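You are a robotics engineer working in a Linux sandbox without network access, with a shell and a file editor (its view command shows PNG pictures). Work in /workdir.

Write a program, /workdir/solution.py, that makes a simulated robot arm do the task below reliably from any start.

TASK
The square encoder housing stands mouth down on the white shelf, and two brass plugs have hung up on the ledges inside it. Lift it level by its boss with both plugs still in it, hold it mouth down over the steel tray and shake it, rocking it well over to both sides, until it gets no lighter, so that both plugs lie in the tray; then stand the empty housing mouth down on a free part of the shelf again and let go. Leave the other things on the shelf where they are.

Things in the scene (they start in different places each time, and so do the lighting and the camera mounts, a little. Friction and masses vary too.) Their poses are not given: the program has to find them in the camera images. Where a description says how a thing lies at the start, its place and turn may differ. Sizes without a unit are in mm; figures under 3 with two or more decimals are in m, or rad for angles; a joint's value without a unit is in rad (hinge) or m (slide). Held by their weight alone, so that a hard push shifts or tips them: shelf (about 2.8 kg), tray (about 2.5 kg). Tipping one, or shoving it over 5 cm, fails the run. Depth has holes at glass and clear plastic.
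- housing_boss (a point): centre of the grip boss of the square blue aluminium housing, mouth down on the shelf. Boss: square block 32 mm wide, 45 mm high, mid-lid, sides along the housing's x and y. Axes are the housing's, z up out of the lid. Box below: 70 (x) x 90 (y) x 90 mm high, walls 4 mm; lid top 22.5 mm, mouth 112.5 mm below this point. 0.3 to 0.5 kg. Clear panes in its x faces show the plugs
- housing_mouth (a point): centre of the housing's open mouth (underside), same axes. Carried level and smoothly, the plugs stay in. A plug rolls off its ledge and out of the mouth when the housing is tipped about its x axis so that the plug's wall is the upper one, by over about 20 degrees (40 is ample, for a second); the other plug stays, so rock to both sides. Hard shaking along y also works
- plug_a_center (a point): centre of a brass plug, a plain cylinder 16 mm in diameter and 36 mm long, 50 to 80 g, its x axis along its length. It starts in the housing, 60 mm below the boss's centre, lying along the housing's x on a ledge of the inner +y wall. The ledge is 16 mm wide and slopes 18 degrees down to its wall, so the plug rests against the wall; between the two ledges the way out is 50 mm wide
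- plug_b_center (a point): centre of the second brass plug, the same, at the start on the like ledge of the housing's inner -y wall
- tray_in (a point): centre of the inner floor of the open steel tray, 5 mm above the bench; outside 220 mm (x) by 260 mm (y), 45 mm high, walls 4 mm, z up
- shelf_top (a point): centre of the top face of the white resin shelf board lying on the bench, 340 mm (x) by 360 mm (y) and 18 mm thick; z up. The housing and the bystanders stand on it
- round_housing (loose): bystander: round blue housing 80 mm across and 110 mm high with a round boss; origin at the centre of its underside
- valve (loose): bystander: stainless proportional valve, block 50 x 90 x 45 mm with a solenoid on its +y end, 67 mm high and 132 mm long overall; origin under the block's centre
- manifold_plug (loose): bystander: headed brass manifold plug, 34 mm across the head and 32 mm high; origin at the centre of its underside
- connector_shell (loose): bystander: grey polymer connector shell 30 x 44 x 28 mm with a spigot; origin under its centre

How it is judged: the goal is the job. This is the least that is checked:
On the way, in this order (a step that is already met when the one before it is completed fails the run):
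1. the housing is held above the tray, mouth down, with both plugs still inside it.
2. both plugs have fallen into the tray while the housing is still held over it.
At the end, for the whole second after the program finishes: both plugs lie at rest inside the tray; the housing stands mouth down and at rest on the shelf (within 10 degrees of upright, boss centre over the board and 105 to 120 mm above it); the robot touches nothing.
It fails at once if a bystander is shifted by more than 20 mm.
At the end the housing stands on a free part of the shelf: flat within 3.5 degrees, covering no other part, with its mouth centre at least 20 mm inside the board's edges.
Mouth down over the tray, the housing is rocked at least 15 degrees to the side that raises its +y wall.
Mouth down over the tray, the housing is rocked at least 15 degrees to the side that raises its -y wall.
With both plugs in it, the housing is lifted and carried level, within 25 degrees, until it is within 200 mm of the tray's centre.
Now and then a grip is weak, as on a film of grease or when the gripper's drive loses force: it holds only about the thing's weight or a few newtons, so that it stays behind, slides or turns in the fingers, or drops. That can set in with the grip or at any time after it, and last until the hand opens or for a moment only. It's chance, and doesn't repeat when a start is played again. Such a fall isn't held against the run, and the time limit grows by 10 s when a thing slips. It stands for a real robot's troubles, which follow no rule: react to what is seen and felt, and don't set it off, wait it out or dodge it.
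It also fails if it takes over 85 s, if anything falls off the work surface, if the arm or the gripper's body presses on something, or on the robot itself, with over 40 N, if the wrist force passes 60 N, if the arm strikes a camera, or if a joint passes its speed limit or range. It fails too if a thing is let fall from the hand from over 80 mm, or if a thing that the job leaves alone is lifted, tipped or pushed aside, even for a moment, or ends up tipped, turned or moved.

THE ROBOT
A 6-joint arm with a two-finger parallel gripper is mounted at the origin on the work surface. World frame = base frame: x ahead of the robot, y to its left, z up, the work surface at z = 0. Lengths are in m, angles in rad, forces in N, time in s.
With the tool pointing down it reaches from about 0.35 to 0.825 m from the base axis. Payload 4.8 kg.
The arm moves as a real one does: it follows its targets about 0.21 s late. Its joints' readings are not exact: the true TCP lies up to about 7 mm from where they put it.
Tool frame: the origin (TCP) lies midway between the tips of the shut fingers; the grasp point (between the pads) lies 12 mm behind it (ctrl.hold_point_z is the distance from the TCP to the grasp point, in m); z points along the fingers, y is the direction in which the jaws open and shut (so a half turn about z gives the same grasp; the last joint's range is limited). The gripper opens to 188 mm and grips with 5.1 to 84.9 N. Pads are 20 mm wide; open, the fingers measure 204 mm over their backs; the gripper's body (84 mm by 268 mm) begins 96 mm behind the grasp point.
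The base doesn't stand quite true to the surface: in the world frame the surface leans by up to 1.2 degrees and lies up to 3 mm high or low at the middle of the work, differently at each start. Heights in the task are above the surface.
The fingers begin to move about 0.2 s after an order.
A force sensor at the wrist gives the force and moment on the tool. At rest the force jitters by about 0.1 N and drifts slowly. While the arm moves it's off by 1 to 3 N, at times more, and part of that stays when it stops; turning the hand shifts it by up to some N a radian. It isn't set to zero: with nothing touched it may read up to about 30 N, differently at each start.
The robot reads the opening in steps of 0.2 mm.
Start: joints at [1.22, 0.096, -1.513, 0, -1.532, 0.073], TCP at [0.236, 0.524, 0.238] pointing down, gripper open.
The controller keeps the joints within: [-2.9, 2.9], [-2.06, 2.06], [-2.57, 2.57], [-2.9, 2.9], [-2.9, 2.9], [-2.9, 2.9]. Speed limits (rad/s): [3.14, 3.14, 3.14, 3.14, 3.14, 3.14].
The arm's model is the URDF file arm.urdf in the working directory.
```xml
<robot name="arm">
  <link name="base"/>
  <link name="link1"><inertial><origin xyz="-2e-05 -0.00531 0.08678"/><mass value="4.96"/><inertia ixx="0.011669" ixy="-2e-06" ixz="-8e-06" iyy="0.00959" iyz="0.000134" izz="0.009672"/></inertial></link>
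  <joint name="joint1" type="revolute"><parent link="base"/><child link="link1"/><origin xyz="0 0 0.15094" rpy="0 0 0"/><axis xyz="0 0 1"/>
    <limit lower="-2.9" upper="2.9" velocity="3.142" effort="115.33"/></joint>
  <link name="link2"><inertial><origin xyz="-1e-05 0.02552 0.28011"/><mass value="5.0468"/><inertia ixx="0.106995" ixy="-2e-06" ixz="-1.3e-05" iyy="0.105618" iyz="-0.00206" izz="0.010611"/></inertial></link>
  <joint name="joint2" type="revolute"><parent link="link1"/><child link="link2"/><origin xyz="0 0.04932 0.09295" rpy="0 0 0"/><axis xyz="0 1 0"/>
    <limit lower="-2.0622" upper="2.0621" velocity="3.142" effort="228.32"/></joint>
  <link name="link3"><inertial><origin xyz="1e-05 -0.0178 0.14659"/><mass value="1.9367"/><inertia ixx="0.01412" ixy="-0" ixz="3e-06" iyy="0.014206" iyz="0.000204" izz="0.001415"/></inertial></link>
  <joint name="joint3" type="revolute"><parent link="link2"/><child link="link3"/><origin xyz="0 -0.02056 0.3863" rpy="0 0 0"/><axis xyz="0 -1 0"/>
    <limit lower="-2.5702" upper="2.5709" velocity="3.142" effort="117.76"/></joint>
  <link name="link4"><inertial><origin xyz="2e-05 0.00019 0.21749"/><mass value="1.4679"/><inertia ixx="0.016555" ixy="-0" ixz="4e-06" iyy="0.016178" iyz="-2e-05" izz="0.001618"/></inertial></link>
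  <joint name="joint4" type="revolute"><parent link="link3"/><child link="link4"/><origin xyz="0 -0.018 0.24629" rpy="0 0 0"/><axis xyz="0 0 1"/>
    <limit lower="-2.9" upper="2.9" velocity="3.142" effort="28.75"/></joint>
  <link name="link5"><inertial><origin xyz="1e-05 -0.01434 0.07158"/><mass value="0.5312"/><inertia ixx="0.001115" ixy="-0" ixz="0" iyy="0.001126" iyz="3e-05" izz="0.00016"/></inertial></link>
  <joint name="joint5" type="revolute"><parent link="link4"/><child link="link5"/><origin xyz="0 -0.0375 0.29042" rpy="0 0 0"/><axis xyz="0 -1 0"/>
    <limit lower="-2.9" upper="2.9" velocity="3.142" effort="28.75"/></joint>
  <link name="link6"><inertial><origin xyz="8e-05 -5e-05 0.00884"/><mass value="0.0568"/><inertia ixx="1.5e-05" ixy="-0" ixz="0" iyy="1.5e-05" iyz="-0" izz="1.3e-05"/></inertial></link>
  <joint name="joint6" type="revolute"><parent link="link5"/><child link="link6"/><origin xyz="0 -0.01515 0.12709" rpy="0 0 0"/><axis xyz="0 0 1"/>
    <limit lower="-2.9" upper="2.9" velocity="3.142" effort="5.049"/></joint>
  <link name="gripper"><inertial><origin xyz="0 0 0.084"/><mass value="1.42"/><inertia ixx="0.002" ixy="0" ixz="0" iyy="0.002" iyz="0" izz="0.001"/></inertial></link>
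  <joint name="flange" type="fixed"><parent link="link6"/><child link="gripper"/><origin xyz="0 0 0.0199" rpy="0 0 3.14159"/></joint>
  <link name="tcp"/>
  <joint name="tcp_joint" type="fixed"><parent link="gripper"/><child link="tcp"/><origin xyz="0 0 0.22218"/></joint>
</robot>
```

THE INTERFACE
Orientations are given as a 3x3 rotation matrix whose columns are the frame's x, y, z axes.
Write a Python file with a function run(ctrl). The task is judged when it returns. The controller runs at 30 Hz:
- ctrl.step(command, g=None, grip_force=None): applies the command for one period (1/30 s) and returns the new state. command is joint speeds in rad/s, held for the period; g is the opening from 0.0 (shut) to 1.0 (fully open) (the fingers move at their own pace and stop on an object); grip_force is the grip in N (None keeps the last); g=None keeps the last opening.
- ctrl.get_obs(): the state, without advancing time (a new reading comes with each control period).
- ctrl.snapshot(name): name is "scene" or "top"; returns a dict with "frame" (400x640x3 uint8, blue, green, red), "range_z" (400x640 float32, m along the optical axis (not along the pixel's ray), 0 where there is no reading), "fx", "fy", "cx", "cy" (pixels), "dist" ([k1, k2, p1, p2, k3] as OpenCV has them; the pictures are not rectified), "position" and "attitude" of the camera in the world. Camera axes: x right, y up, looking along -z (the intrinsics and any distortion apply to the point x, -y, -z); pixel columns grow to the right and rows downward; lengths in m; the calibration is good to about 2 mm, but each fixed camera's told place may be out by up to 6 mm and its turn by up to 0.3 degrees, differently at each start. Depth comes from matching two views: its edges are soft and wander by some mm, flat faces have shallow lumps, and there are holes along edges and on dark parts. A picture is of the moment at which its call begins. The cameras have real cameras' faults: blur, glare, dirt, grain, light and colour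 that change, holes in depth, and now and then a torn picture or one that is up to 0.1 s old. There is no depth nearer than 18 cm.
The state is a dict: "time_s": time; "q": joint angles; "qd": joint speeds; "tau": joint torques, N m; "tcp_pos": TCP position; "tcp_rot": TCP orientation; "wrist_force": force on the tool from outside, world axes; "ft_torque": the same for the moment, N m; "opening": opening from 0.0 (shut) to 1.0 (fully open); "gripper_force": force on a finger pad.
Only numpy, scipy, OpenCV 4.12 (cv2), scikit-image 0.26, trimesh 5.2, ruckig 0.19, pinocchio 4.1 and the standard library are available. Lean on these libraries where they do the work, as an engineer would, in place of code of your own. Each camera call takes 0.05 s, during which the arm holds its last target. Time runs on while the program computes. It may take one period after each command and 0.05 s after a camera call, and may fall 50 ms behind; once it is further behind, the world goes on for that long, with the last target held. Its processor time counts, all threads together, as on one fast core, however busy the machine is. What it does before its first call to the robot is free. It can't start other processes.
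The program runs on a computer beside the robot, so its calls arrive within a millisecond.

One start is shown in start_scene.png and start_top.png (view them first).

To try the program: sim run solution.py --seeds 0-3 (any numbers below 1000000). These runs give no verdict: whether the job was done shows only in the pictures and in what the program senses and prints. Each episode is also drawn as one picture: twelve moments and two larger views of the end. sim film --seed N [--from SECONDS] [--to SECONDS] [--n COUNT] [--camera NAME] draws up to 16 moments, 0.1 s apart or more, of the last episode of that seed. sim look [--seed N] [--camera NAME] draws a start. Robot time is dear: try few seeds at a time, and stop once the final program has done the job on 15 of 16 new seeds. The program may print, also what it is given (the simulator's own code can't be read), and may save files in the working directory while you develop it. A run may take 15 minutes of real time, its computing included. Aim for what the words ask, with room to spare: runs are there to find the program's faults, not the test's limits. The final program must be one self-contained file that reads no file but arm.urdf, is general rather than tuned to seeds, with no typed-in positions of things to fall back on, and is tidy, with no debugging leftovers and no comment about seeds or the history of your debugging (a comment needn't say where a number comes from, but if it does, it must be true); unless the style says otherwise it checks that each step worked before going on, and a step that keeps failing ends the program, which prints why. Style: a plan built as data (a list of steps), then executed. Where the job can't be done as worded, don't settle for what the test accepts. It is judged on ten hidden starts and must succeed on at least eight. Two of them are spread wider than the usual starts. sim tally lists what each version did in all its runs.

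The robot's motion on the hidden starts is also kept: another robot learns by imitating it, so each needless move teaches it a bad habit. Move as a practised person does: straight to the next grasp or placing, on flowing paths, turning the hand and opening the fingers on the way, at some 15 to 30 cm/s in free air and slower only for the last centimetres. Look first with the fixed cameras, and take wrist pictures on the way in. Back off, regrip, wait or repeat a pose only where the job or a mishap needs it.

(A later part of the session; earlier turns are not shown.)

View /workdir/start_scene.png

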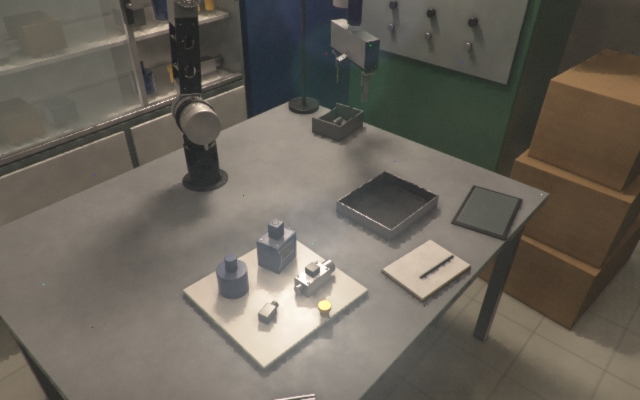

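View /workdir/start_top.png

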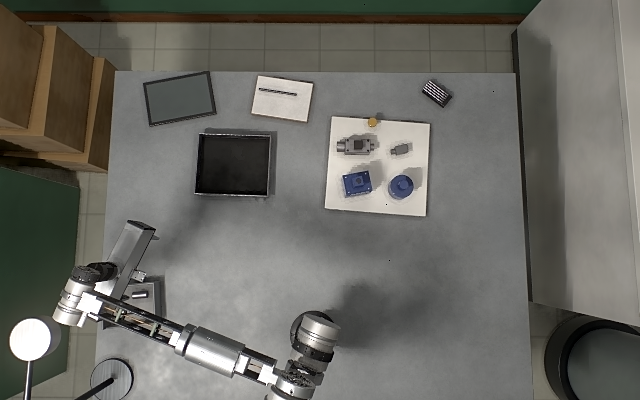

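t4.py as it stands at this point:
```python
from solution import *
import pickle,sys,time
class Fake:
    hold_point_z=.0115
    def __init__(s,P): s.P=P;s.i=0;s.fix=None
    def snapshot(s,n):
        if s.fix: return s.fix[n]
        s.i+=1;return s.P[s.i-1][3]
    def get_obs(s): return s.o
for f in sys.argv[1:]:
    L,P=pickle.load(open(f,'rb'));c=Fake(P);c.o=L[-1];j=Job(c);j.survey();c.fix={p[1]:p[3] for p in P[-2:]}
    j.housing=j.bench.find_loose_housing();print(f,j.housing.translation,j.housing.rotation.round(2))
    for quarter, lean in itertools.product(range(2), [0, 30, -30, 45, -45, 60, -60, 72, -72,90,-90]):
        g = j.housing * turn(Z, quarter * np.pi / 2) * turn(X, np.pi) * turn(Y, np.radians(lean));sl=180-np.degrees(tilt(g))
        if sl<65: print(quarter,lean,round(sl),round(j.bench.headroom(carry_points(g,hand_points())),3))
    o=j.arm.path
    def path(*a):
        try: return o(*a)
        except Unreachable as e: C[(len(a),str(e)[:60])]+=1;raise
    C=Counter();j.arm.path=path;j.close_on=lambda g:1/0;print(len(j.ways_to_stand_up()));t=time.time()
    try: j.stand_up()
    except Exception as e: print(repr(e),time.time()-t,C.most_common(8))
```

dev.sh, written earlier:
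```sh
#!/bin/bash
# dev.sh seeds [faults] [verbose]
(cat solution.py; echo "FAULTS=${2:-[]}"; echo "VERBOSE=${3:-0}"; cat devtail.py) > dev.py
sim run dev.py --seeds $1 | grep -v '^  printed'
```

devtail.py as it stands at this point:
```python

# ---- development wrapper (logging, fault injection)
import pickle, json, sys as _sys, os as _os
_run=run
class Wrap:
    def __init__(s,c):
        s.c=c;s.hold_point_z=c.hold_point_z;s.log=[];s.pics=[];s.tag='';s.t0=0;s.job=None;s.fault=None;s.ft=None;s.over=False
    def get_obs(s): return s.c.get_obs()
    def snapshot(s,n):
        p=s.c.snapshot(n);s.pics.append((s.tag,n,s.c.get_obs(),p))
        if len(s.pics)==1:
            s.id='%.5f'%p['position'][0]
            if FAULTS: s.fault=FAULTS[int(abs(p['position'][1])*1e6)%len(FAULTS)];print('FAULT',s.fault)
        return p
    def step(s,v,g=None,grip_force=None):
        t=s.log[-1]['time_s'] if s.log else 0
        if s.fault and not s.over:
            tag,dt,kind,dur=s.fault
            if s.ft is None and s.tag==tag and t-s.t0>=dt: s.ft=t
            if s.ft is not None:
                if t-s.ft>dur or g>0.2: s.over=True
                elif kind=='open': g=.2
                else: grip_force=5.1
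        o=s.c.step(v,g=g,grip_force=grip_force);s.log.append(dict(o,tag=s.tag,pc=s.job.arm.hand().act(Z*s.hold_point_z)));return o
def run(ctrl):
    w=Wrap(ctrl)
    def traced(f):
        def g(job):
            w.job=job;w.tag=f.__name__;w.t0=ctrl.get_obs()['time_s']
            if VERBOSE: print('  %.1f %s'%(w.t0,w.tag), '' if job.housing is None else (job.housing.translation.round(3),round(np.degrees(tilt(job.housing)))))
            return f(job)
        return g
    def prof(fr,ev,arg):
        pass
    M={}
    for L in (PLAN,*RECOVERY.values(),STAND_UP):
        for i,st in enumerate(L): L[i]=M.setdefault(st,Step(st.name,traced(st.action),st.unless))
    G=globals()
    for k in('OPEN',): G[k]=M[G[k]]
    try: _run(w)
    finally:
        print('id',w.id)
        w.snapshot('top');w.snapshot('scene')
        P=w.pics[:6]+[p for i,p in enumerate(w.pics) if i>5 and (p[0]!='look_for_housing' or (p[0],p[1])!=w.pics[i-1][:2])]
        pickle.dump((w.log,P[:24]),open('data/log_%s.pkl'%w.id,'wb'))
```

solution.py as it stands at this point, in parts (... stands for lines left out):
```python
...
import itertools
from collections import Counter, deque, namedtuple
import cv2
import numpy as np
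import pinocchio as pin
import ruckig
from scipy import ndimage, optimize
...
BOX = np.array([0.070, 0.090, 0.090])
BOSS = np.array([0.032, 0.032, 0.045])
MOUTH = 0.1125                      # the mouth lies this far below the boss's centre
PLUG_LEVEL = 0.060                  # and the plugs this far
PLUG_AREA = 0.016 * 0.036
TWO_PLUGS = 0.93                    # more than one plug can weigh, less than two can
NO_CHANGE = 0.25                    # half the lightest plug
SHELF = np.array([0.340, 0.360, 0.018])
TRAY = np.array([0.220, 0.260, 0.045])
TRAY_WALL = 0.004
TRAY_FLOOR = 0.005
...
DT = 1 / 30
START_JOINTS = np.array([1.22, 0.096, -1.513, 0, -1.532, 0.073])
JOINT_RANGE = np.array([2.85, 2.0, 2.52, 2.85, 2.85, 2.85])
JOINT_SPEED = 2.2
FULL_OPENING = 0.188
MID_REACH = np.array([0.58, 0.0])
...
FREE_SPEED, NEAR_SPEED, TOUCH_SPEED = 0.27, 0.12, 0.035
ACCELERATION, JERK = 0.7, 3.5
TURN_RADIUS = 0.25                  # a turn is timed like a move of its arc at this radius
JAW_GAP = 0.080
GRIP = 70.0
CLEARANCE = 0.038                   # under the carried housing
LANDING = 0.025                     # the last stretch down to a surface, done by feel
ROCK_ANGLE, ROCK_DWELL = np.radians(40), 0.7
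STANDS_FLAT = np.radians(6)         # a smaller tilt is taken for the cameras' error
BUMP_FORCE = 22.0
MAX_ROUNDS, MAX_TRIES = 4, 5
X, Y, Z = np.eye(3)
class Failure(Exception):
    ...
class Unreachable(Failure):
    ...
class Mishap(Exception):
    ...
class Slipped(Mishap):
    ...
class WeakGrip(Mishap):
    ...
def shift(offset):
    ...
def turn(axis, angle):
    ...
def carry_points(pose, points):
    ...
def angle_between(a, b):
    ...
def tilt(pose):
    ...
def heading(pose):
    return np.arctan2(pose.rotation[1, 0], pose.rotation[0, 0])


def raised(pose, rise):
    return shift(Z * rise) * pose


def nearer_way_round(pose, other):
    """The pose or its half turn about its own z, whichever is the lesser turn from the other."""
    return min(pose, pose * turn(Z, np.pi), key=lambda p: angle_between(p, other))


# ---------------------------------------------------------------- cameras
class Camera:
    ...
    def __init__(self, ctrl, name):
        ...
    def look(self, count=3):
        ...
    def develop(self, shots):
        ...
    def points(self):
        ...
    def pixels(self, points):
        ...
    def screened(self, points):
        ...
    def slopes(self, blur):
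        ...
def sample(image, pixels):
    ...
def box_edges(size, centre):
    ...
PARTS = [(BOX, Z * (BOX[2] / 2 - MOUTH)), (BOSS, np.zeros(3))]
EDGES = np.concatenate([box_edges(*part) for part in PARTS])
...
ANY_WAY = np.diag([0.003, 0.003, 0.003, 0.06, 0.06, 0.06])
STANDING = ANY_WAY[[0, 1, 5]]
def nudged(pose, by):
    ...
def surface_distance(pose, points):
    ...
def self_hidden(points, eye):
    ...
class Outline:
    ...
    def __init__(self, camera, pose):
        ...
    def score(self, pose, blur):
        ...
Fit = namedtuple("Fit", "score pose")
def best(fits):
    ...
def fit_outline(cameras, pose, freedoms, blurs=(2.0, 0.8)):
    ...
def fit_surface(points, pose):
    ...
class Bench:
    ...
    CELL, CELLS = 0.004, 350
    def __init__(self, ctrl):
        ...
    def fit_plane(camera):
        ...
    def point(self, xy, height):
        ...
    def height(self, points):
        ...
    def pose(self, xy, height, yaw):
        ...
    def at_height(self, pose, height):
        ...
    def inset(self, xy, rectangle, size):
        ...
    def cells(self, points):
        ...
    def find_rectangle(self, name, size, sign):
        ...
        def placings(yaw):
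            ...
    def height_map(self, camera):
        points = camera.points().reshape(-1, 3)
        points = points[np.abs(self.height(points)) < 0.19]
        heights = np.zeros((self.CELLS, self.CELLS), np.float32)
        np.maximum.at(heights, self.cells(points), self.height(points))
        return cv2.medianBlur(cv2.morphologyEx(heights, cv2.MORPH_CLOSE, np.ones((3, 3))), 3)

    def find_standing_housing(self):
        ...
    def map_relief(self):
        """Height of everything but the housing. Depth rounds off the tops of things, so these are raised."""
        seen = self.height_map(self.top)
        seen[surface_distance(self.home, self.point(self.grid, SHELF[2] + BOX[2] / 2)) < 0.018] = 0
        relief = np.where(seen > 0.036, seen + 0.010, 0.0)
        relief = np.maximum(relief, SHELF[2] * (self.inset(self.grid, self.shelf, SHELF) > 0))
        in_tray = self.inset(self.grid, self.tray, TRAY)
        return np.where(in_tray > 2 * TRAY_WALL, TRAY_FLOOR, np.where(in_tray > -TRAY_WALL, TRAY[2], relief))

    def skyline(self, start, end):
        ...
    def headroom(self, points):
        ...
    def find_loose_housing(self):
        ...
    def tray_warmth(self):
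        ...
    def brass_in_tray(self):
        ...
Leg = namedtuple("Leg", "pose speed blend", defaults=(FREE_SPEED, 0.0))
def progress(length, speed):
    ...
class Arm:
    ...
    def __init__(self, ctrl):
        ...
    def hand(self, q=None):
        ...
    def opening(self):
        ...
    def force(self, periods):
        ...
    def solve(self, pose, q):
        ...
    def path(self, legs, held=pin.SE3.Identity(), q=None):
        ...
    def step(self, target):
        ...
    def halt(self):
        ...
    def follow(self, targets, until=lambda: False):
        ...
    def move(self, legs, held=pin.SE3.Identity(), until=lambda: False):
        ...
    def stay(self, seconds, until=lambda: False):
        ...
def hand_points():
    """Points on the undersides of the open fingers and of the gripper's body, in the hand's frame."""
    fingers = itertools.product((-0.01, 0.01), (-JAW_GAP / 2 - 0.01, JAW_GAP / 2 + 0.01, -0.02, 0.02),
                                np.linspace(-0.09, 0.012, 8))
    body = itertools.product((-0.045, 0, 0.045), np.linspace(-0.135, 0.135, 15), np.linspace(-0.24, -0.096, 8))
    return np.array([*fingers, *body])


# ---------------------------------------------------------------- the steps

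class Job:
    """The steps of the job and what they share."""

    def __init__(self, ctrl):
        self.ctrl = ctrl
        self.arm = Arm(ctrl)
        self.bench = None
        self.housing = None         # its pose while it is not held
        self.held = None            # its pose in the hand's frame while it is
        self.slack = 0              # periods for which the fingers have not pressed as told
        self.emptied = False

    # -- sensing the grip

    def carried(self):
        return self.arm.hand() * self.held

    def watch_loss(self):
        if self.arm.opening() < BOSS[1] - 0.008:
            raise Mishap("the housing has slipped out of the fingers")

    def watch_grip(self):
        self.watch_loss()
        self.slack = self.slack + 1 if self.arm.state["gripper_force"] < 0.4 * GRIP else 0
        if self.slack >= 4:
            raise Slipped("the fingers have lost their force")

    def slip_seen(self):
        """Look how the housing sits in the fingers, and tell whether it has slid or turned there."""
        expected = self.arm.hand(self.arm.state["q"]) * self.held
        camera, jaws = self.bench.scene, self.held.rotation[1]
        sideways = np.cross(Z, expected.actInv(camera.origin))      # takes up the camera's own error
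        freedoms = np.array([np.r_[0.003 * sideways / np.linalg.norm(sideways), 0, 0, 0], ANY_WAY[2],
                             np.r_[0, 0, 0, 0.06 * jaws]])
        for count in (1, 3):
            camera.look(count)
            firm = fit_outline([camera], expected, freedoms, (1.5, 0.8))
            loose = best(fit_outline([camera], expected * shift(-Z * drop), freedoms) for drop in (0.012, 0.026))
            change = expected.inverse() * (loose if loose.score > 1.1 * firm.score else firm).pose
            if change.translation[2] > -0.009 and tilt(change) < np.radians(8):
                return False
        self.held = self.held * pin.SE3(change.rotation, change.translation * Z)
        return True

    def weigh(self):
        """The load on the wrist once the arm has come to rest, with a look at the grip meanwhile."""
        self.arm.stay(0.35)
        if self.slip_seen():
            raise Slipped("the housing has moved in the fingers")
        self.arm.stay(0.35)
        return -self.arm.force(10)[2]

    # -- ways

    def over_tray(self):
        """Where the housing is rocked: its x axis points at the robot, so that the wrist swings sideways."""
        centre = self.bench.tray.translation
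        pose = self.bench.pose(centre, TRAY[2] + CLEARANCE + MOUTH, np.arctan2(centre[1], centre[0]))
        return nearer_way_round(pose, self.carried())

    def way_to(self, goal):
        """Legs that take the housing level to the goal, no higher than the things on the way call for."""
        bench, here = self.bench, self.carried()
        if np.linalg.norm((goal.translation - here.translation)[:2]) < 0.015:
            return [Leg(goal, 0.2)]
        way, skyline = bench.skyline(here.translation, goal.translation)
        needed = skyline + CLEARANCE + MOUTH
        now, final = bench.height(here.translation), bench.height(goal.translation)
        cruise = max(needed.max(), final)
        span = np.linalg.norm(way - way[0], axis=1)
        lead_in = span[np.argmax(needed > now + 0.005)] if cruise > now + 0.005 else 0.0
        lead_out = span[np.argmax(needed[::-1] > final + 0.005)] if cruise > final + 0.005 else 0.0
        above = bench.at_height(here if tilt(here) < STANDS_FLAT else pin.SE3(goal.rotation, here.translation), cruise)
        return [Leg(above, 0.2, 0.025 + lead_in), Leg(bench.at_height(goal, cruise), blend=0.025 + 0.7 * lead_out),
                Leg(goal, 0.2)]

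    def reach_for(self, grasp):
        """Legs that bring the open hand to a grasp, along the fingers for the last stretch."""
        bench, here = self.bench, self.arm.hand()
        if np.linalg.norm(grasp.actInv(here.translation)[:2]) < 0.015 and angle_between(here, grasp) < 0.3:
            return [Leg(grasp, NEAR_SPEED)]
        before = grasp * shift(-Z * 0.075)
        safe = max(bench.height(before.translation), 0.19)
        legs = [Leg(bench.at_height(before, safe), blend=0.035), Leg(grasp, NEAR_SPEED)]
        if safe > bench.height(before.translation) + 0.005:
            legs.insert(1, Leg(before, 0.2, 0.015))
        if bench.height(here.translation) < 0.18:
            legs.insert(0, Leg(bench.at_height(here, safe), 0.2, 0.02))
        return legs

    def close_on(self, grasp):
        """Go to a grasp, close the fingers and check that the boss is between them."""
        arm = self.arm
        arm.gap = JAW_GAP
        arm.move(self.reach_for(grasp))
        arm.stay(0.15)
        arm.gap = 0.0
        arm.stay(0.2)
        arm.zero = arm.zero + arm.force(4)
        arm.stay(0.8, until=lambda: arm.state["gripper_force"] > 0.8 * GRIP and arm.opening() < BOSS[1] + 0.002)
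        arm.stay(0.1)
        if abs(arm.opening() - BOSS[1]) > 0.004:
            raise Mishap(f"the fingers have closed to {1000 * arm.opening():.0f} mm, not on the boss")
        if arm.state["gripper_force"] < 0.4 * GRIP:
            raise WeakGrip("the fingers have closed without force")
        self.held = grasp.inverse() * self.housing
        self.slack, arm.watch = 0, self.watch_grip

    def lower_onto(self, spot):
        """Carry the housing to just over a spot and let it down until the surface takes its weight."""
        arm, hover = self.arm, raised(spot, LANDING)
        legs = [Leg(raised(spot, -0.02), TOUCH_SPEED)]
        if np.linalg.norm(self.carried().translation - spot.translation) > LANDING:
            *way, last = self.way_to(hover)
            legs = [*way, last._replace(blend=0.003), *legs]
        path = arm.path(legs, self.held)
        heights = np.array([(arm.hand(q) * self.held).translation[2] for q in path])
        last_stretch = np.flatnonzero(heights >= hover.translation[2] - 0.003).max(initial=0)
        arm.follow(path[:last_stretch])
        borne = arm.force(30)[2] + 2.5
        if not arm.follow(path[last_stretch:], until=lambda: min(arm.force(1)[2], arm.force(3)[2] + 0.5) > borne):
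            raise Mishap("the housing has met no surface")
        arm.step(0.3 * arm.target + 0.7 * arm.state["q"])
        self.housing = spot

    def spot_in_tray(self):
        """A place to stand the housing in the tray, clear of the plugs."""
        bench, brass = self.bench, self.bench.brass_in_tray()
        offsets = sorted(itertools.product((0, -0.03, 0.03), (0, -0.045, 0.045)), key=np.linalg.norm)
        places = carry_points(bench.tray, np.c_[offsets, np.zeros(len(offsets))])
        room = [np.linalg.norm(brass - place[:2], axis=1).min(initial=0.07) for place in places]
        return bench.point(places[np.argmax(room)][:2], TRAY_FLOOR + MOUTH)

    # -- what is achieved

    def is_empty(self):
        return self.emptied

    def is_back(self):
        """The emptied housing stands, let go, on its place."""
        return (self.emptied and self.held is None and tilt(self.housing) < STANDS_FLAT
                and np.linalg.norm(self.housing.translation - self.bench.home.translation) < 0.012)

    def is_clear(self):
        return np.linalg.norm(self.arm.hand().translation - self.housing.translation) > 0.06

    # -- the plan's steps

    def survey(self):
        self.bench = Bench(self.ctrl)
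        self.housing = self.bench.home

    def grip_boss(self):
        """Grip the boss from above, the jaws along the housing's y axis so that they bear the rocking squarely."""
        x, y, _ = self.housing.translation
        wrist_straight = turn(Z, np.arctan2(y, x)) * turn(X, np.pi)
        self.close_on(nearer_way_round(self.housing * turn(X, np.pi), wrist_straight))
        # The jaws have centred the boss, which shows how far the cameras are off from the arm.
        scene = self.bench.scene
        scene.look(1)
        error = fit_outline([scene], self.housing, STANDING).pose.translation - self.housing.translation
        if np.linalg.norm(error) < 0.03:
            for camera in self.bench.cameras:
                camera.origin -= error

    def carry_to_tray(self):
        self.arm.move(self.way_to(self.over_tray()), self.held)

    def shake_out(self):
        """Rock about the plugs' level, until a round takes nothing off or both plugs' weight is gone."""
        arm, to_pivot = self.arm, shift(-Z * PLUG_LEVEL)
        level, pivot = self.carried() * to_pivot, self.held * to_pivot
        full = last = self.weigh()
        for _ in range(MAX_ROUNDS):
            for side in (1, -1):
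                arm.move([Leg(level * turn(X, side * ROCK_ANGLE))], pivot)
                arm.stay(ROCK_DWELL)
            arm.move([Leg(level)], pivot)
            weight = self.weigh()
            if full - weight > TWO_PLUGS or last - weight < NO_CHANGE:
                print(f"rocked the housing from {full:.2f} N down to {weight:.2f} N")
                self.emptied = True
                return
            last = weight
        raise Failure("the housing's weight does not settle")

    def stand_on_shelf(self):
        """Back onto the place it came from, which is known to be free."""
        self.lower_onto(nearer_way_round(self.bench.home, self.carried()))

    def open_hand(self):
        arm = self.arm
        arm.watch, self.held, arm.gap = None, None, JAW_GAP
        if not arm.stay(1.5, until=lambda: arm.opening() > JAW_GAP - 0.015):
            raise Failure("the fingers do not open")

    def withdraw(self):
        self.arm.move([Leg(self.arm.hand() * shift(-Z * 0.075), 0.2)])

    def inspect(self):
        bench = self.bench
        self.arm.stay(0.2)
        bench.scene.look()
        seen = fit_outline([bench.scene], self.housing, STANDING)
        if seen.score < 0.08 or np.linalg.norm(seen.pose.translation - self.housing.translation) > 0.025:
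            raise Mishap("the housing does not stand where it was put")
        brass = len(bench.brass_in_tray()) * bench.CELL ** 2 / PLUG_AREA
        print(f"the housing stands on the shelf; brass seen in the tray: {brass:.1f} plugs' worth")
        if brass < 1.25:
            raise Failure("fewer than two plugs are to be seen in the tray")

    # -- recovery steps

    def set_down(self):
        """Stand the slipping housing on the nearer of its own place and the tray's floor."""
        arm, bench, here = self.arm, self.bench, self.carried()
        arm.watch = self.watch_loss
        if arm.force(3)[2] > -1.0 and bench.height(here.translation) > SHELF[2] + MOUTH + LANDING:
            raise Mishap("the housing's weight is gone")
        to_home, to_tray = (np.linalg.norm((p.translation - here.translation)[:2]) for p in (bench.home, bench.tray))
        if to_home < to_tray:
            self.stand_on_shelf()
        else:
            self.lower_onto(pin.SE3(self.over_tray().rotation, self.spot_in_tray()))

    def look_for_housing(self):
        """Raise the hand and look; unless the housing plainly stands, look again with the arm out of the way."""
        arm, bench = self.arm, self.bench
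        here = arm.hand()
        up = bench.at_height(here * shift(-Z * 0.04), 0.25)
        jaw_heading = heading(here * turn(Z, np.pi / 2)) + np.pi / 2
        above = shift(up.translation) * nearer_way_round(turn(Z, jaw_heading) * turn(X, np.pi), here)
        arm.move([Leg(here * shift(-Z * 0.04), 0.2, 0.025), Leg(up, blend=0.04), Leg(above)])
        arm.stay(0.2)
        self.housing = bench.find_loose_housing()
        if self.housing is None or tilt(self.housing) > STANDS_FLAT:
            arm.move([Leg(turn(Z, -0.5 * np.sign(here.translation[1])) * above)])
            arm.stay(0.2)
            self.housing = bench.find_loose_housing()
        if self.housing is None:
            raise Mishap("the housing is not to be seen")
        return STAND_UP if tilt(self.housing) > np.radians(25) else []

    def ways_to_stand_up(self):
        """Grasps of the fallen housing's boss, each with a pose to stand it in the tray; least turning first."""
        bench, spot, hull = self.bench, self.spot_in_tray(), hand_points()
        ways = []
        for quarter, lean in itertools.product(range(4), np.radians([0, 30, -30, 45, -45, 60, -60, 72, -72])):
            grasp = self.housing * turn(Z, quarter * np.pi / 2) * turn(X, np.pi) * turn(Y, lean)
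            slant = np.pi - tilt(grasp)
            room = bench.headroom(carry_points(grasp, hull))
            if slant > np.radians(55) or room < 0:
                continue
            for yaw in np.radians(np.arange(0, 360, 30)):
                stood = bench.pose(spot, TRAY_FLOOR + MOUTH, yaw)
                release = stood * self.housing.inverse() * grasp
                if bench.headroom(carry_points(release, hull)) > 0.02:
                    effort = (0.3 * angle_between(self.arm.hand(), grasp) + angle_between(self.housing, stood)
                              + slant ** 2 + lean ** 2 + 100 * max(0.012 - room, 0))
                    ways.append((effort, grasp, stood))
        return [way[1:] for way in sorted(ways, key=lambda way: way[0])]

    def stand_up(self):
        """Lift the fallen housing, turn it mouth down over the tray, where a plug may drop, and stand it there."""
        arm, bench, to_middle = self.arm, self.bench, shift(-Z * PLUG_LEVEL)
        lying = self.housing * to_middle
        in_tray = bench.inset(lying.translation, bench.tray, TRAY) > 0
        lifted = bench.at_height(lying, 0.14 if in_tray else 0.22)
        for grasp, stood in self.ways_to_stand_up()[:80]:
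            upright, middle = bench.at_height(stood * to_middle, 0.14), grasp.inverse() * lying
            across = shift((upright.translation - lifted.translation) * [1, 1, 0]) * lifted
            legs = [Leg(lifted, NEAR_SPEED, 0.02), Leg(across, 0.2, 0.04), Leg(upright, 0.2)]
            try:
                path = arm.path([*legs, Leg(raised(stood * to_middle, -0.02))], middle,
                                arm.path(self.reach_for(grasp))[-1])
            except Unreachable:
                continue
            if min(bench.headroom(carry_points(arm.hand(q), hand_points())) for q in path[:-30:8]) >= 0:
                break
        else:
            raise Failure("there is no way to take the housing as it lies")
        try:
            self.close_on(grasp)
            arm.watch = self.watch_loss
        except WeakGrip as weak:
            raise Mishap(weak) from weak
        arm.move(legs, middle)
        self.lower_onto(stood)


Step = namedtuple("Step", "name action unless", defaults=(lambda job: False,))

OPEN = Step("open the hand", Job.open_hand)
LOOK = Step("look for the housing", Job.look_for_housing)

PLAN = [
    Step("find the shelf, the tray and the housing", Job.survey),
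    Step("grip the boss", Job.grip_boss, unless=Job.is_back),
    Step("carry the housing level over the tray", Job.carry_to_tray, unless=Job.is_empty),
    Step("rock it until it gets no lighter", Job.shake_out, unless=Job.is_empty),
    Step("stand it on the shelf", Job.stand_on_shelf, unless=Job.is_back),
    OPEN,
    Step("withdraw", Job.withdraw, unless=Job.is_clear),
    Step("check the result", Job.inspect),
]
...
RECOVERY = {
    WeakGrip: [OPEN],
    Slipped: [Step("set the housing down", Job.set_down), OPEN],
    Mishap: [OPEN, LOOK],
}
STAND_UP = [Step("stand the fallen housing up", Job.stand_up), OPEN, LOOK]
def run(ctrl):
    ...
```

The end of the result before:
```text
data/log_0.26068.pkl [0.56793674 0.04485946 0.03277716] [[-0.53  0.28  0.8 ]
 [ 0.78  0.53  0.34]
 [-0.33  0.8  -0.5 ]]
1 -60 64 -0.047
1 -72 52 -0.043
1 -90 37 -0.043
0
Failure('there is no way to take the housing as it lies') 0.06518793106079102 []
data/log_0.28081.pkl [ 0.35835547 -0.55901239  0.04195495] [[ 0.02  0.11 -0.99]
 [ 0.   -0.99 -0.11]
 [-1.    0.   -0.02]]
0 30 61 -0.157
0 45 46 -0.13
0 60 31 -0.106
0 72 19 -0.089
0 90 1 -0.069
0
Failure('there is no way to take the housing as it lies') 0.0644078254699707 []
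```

```bash
cd /workdir; cat > t5.py <<'E'
from solution import *
import pickle,glob
class Fake:
    def __init__(s,P): s.P=P;s.i=0
    def snapshot(s,n): s.i+=1;return s.P[s.i-1][3]
ims=[]
for f in ['data/log_0.28081.pkl','data/log_0.26068.pkl']+sorted(glob.glob('data/log_*'))[:10]:
    b=Bench(Fake(pickle.load(open(f,'rb'))[1]));ims.append(cv2.applyColorMap(np.uint8(np.clip(b.relief/.2,0,1)*255),cv2.COLORMAP_TURBO)[::-1,::-1])
cv2.imwrite('m.png',np.vstack([np.hstack(ims[i:i+4]) for i in(0,4,8)]))
E
python t5.py
```

View /workdir/m.png

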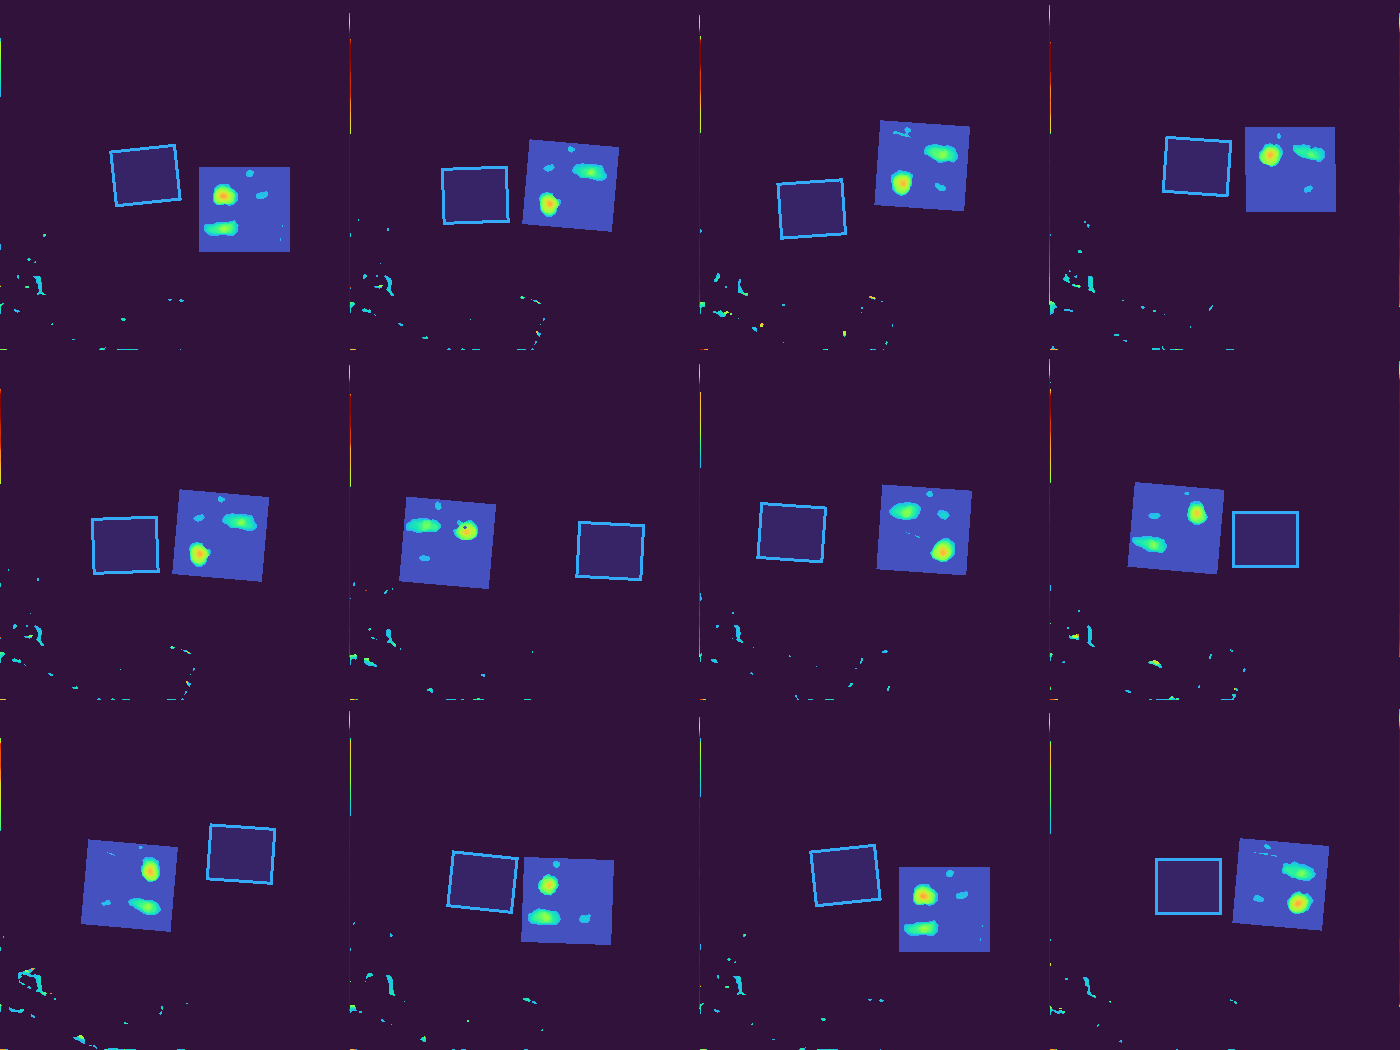

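```bash
cd /workdir; python - <<'E'
s=open('solution.py').read()
def rep(a,b):
    global s
    assert s.count(a)==1,(s.count(a),a)
    s=s.replace(a,b)
def between(a,b,new):
    global s
    i=s.index(a);j=s.index(b,i);s=s[:i]+new+s[j:]
rep('''        points = points[np.abs(self.height(points)) < 0.19]
''','''        half = (self.CELLS / 2 - 1) * self.CELL
        points = points[(np.abs(points - [*MID_REACH, 0]) < [half, half, 0.19]).all(1)]
''')
rep('''        seen = self.height_map(self.top)
''','''        from_top, from_side = (self.height_map(camera) for camera in self.cameras)
        seen = np.where((from_top == 0) & (self.inset(self.grid, self.shelf, SHELF) > 0), from_side, from_top)
''')
between("def nearer_way_round","# ------",'''def both_ways_round(pose, other):
    """The pose and its half turn about its own z; the one that is the lesser turn from the other comes first."""
    return sorted([pose, pose * turn(Z, np.pi)], key=lambda p: angle_between(p, other))


''')
between("    def over_tray","    def way_to",'''    def either_way_round(self, pose, preferred, legs_to, held=pin.SE3.Identity()):
        """The pose or its half turn: the one nearer the preferred, unless the wrist cannot turn that far."""
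        first, second = both_ways_round(pose, preferred)
        try:
            self.arm.path(legs_to(first), held)
        except Unreachable:
            return second
        return first

    def goal_for_housing(self, pose):
        return self.either_way_round(pose, self.carried(), self.way_to, self.held)

    def over_tray(self):
        """Where the housing is rocked: its x axis points at the robot, so that the wrist swings sideways."""
        centre = self.bench.tray.translation
        pose = self.bench.pose(centre, TRAY[2] + CLEARANCE + MOUTH, np.arctan2(centre[1], centre[0]))
        return self.goal_for_housing(pose)

''')
rep("self.close_on(nearer_way_round(self.housing * turn(X, np.pi), wrist_straight))","self.close_on(self.either_way_round(self.housing * turn(X, np.pi), wrist_straight, self.reach_for))")
rep("nearer_way_round(self.bench.home, self.carried())","self.goal_for_housing(self.bench.home)")
between("        here = arm.hand()\n        up =","        arm.stay(0.2)\n        self.housing = bench.find",'''        here = arm.hand()
        back = here * shift(-Z * 0.04)
        up = bench.at_height(back, 0.25)
        jaw_heading = heading(here * turn(Z, np.pi / 2)) + np.pi / 2
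        way_up = lambda pose: [Leg(back, 0.2, 0.025), Leg(up, blend=0.04), Leg(pose)]
        above = self.either_way_round(shift(up.translation) * turn(Z, jaw_heading) * turn(X, np.pi), here, way_up)
        arm.move(way_up(above))
''')
open('solution.py','w').write(s)
E
OMP_NUM_THREADS=1 python t4.py data/log_0.28081.pkl; python t5.py
```

View /workdir/m.png

```text
data/log_0.28081.pkl [ 0.35835547 -0.55901239  0.04195495] [[ 0.02  0.11 -0.99]
 [ 0.   -0.99 -0.11]
 [-1.    0.   -0.02]]
0 30 61 0.021
0 45 46 0.02
0 60 31 0.02
0 72 19 0.021
0 90 1 0.024
72
ZeroDivisionError('division by zero') 0.23010730743408203 []
```

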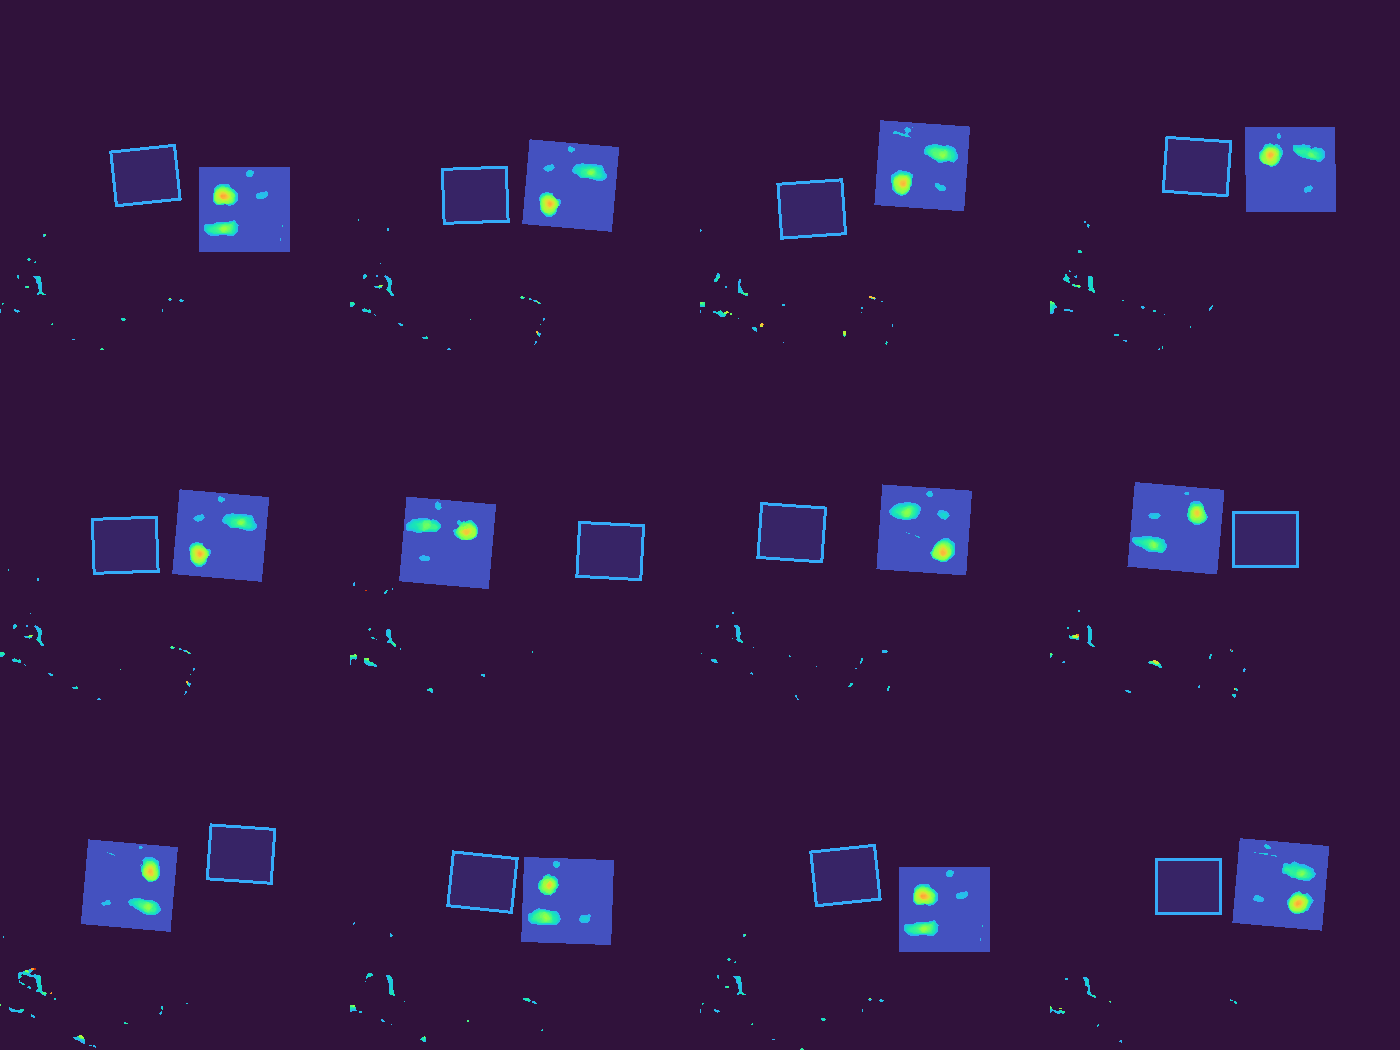

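```bash
cd /workdir; cat > t6.py <<'E'
from solution import *
import pickle,glob
class Fake:
    def __init__(s,P): s.P=P;s.i=0
    def snapshot(s,n): s.i+=1;return s.P[s.i-1][3]
bottom=np.array([[x,y,.101] for x in np.linspace(-.035,.035,7) for y in np.linspace(-.045,.045,9)])
for f in sorted(glob.glob('data/log_*')):
    L,P=pickle.load(open(f,'rb'))
    if any(o['tag']=='set_down' for o in L): continue
    b=Bench(Fake(P));r=np.where(b.relief>.03,b.relief,-1);r=ndimage.maximum_filter(r,5);out={}
    for o in L:
        T=pin.SE3(o['tcp_rot'],o['tcp_pos'])
        if o['tag'] in('carry_to_tray','shake_out','stand_on_shelf') and np.linalg.norm((T.translation-b.home.translation)[:2])>.004:
            p=carry_points(T,bottom);out[o['tag']]=min(out.get(o['tag'],9),(b.height(p)-r[b.cells(p)]).min())
        p=carry_points(T*shift(-Z*.0115),hand_points());out['hand']=min(out.get('hand',9),(b.height(p)-r[b.cells(p)]).min())
    t=np.array([o['time_s'] for o in L]);v=np.linalg.norm(np.diff([o['tcp_pos'] for o in L],axis=0),axis=1)/np.diff(t)
    print(f[9:16],{k:round(x*1e3) for k,x in out.items()},'vmax',v.max().round(2))
E
OMP_NUM_THREADS=1 python t6.py;  ./dev.sh 20-21 "[('stand_on_shelf',1.5,'open',.3)]" 1; ./dev.sh 24 "[('shake_out',2.2,'weak',30)]" 1; sed -i 's/if t-s.ft>dur or g>0.2: s.over=True/if t-s.ft>dur or (g>0.2 and s.tag!="grip_boss"): s.over=True/' devtail.py;  ./dev.sh 25 "[('grip_boss',0,'weak',30)]" 1
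```

```text
0.24992 {'hand': 137, 'carry_to_tray': 41, 'shake_out': 1060, 'stand_on_shelf': 49} vmax 0.29
0.25874 {'hand': 129, 'carry_to_tray': 41, 'shake_out': 1060, 'stand_on_shelf': 39} vmax 0.27
0.26068 {'hand': 89, 'carry_to_tray': 40} vmax 0.27
0.26269 {'hand': 140, 'carry_to_tray': 40, 'shake_out': 1060, 'stand_on_shelf': 39} vmax 0.27
0.26595 {'hand': 91, 'carry_to_tray': 41, 'shake_out': 1060, 'stand_on_shelf': 49} vmax 0.28
0.27065 {'hand': 136, 'carry_to_tray': 40, 'shake_out': 1062, 'stand_on_shelf': 38} vmax 0.28
0.27980 {'hand': 63, 'carry_to_tray': 40, 'shake_out': 1060, 'stand_on_shelf': 43} vmax 0.31
0.28021 {'hand': 111, 'carry_to_tray': 40, 'shake_out': 1059, 'stand_on_shelf': 42} vmax 0.29
0.28081 {'hand': 102, 'carry_to_tray': 40, 'shake_out': 1060, 'stand_on_shelf': 43} vmax 0.31
0.28304 {'hand': 140, 'carry_to_tray': 40, 'shake_out': 1060, 'stand_on_shelf': 53} vmax 0.28
0.28596 {'hand': 86, 'carry_to_tray': 38, 'shake_out': 1062, 'stand_on_shelf': 43} vmax 0.32
0.28833 {'hand': 0, 'carry_to_tray': 41, 'shake_out': 1061, 'stand_on_shelf': 48} vmax 0.27
0.30394 {'hand': 128, 'carry_to_tray': 41, 'shake_out': 1061, 'stand_on_shelf': 39} vmax 0.28
0.31390 {'hand': 91, 'carry_to_tray': 40, 'shake_out': 1060, 'stand_on_shelf': 42} vmax 0.32
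0.32463 {'hand': 90, 'carry_to_tray': 44, 'shake_out': 1061, 'stand_on_shelf': 42} vmax 0.27
0.33073 {'hand': 135, 'carry_to_tray': 40, 'shake_out': 1061, 'stand_on_shelf': 42} vmax 0.29
0.33199 {'hand': 65, 'carry_to_tray': 40, 'shake_out': 1058, 'stand_on_shelf': 43} vmax 0.3
0.33294 {'hand': 63, 'carry_to_tray': 41, 'shake_out': 1061, 'stand_on_shelf': 84} vmax 0.29
seed 20: ran (66.94 s, 6.34 s of it while the program computed)
  peaks (forces smoothed over 0.04 s; joint_speed as a share of its limit): {'wrist_N': 15.13, 'joint_speed': 0.4}
      0.0 survey 
    FAULT ('stand_on_shelf', 1.5, 'open', 0.3)
      1.1 grip_boss (array([ 0.358, -0.364,  0.133]), 1)
      6.4 carry_to_tray (array([ 0.358, -0.364,  0.133]), 1)
      9.9 shake_out (array([ 0.358, -0.364,  0.133]), 1)
    rocked the housing from 5.47 N down to 4.51 N
      17.1 stand_on_shelf (array([ 0.358, -0.364,  0.133]), 1)
    stand it on the shelf: the fingers have lost their force
      19.0 set_down (array([ 0.358, -0.364,  0.133]), 1)
    set the housing down: the housing's weight is gone
      19.0 open_hand (array([ 0.358, -0.364,  0.133]), 1)
      19.4 look_for_housing (array([ 0.358, -0.364,  0.133]), 1)
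      24.6 stand_up (array([ 0.368, -0.545,  0.041]), 92)
    stand the fallen housing up: the housing has slipped out of the fingers
      30.2 open_hand (array([ 0.368, -0.545,  0.041]), 92)
      30.7 look_for_housing (array([ 0.368, -0.545,  0.041]), 92)
      37.8 stand_up (array([ 0.359, -0.55 ,  0.041]), 92)
      51.2 open_hand (array([0.576, 0.116, 0.116]), 1)
      51.6 look_for_housing (array([0.576, 0.116, 0.116]), 1)
      56.0 grip_boss (array([0.575, 0.111, 0.114]), 1)
      58.2 stand_on_shelf (array([0.575, 0.111, 0.114]), 1)
      63.5 open_hand (array([ 0.358, -0.364,  0.133]), 1)
      64.0 withdraw (array([ 0.358, -0.364,  0.133]), 1)
      64.9 inspect (array([ 0.358, -0.364,  0.133]), 1)
    the housing stands on the shelf; brass seen in the tray: 1.8 plugs' worth
    done
    id 0.28081
seed 21: ran (48.56 s, 3.34 s of it while the program computed)
  peaks (forces smoothed over 0.04 s; joint_speed as a share of its limit): {'wrist_N': 14.38, 'joint_speed': 0.34}
      0.0 survey 
    FAULT ('stand_on_shelf', 1.5, 'open', 0.3)
      1.0 grip_boss (array([0.372, 0.349, 0.132]), 1)
      3.9 carry_to_tray (array([0.372, 0.349, 0.132]), 1)
      7.8 shake_out (array([0.372, 0.349, 0.132]), 1)
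    rocked the housing from 4.78 N down to 3.72 N
      15.1 stand_on_shelf (array([0.372, 0.349, 0.132]), 1)
    stand it on the shelf: the fingers have lost their force
      16.9 set_down (array([0.372, 0.349, 0.132]), 1)
    set the housing down: the housing's weight is gone
      16.9 open_hand (array([0.372, 0.349, 0.132]), 1)
      17.3 look_for_housing (array([0.372, 0.349, 0.132]), 1)
      22.4 stand_up (array([ 0.637, -0.026,  0.033]), 91)
      33.5 open_hand (array([ 0.594, -0.314,  0.119]), 1)
      34.0 look_for_housing (array([ 0.594, -0.314,  0.119]), 1)
      37.5 grip_boss (array([ 0.595, -0.317,  0.116]), 1)
      39.7 stand_on_shelf (array([ 0.595, -0.317,  0.116]), 1)
      45.4 open_hand (array([0.372, 0.349, 0.132]), 1)
      45.8 withdraw (array([0.372, 0.349, 0.132]), 1)
      46.7 inspect (array([0.372, 0.349, 0.132]), 1)
    the housing stands on the shelf; brass seen in the tray: 1.8 plugs' worth
    done
    id 0.33294
seed 20 drawn, picture: /workdir/pics/film_35_20.png
seed 21 drawn, picture: /workdir/pics/film_35_21.png
2 run
seed 24: ran (40.58 s, 0.89 s of it while the program computed)
  peaks (forces smoothed over 0.04 s; joint_speed as a share of its limit): {'wrist_N': 13.53, 'joint_speed': 0.35}
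      0.0 survey 
    FAULT ('shake_out', 2.2, 'weak', 30)
      1.1 grip_boss (array([ 0.553, -0.405,  0.123]), 1)
      6.7 carry_to_tray (array([ 0.553, -0.405,  0.123]), 1)
      10.9 shake_out (array([ 0.553, -0.405,  0.123]), 1)
    rock it until it gets no lighter: the fingers have lost their force
      13.2 set_down (array([ 0.553, -0.405,  0.123]), 1)
      16.0 open_hand (array([0.581, 0.305, 0.123]), 1)
      16.4 grip_boss (array([0.581, 0.305, 0.123]), 1)
      17.6 carry_to_tray (array([0.581, 0.305, 0.123]), 1)
      18.5 shake_out (array([0.581, 0.305, 0.123]), 1)
    rocked the housing from 3.90 N down to 3.21 N
      32.4 stand_on_shelf (array([0.581, 0.305, 0.123]), 1)
      37.4 open_hand (array([ 0.553, -0.405,  0.123]), 1)
      37.8 withdraw (array([ 0.553, -0.405,  0.123]), 1)
      38.7 inspect (array([ 0.553, -0.405,  0.123]), 1)
    the housing stands on the shelf; brass seen in the tray: 2.4 plugs' worth
    done
    id 0.26953
seed 24 drawn, picture: /workdir/pics/film_36_24.png
1 run
seed 25: ran (25.09 s, 0.97 s of it while the program computed)
  peaks (forces smoothed over 0.04 s; joint_speed as a share of its limit): {'wrist_N': 8.17, 'joint_speed': 0.34}
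      0.0 survey 
    FAULT ('grip_boss', 0, 'weak', 30)
      1.2 grip_boss (array([0.608, 0.246, 0.129]), 1)
    grip the boss: the fingers have closed without force
      5.4 open_hand (array([0.608, 0.246, 0.129]), 1)
      5.8 grip_boss (array([0.608, 0.246, 0.129]), 1)
      6.7 carry_to_tray (array([0.608, 0.246, 0.129]), 1)
      10.3 shake_out (array([0.608, 0.246, 0.129]), 1)
    rocked the housing from 4.79 N down to 3.50 N
      17.6 stand_on_shelf (array([0.608, 0.246, 0.129]), 1)
      22.0 open_hand (array([0.608, 0.246, 0.129]), 1)
      22.4 withdraw (array([0.608, 0.246, 0.129]), 1)
      23.3 inspect (array([0.608, 0.246, 0.129]), 1)
    the housing stands on the shelf; brass seen in the tray: 2.1 plugs' worth
    done
    id 0.30446
seed 25 drawn, picture: /workdir/pics/film_37_25.png
1 run
```

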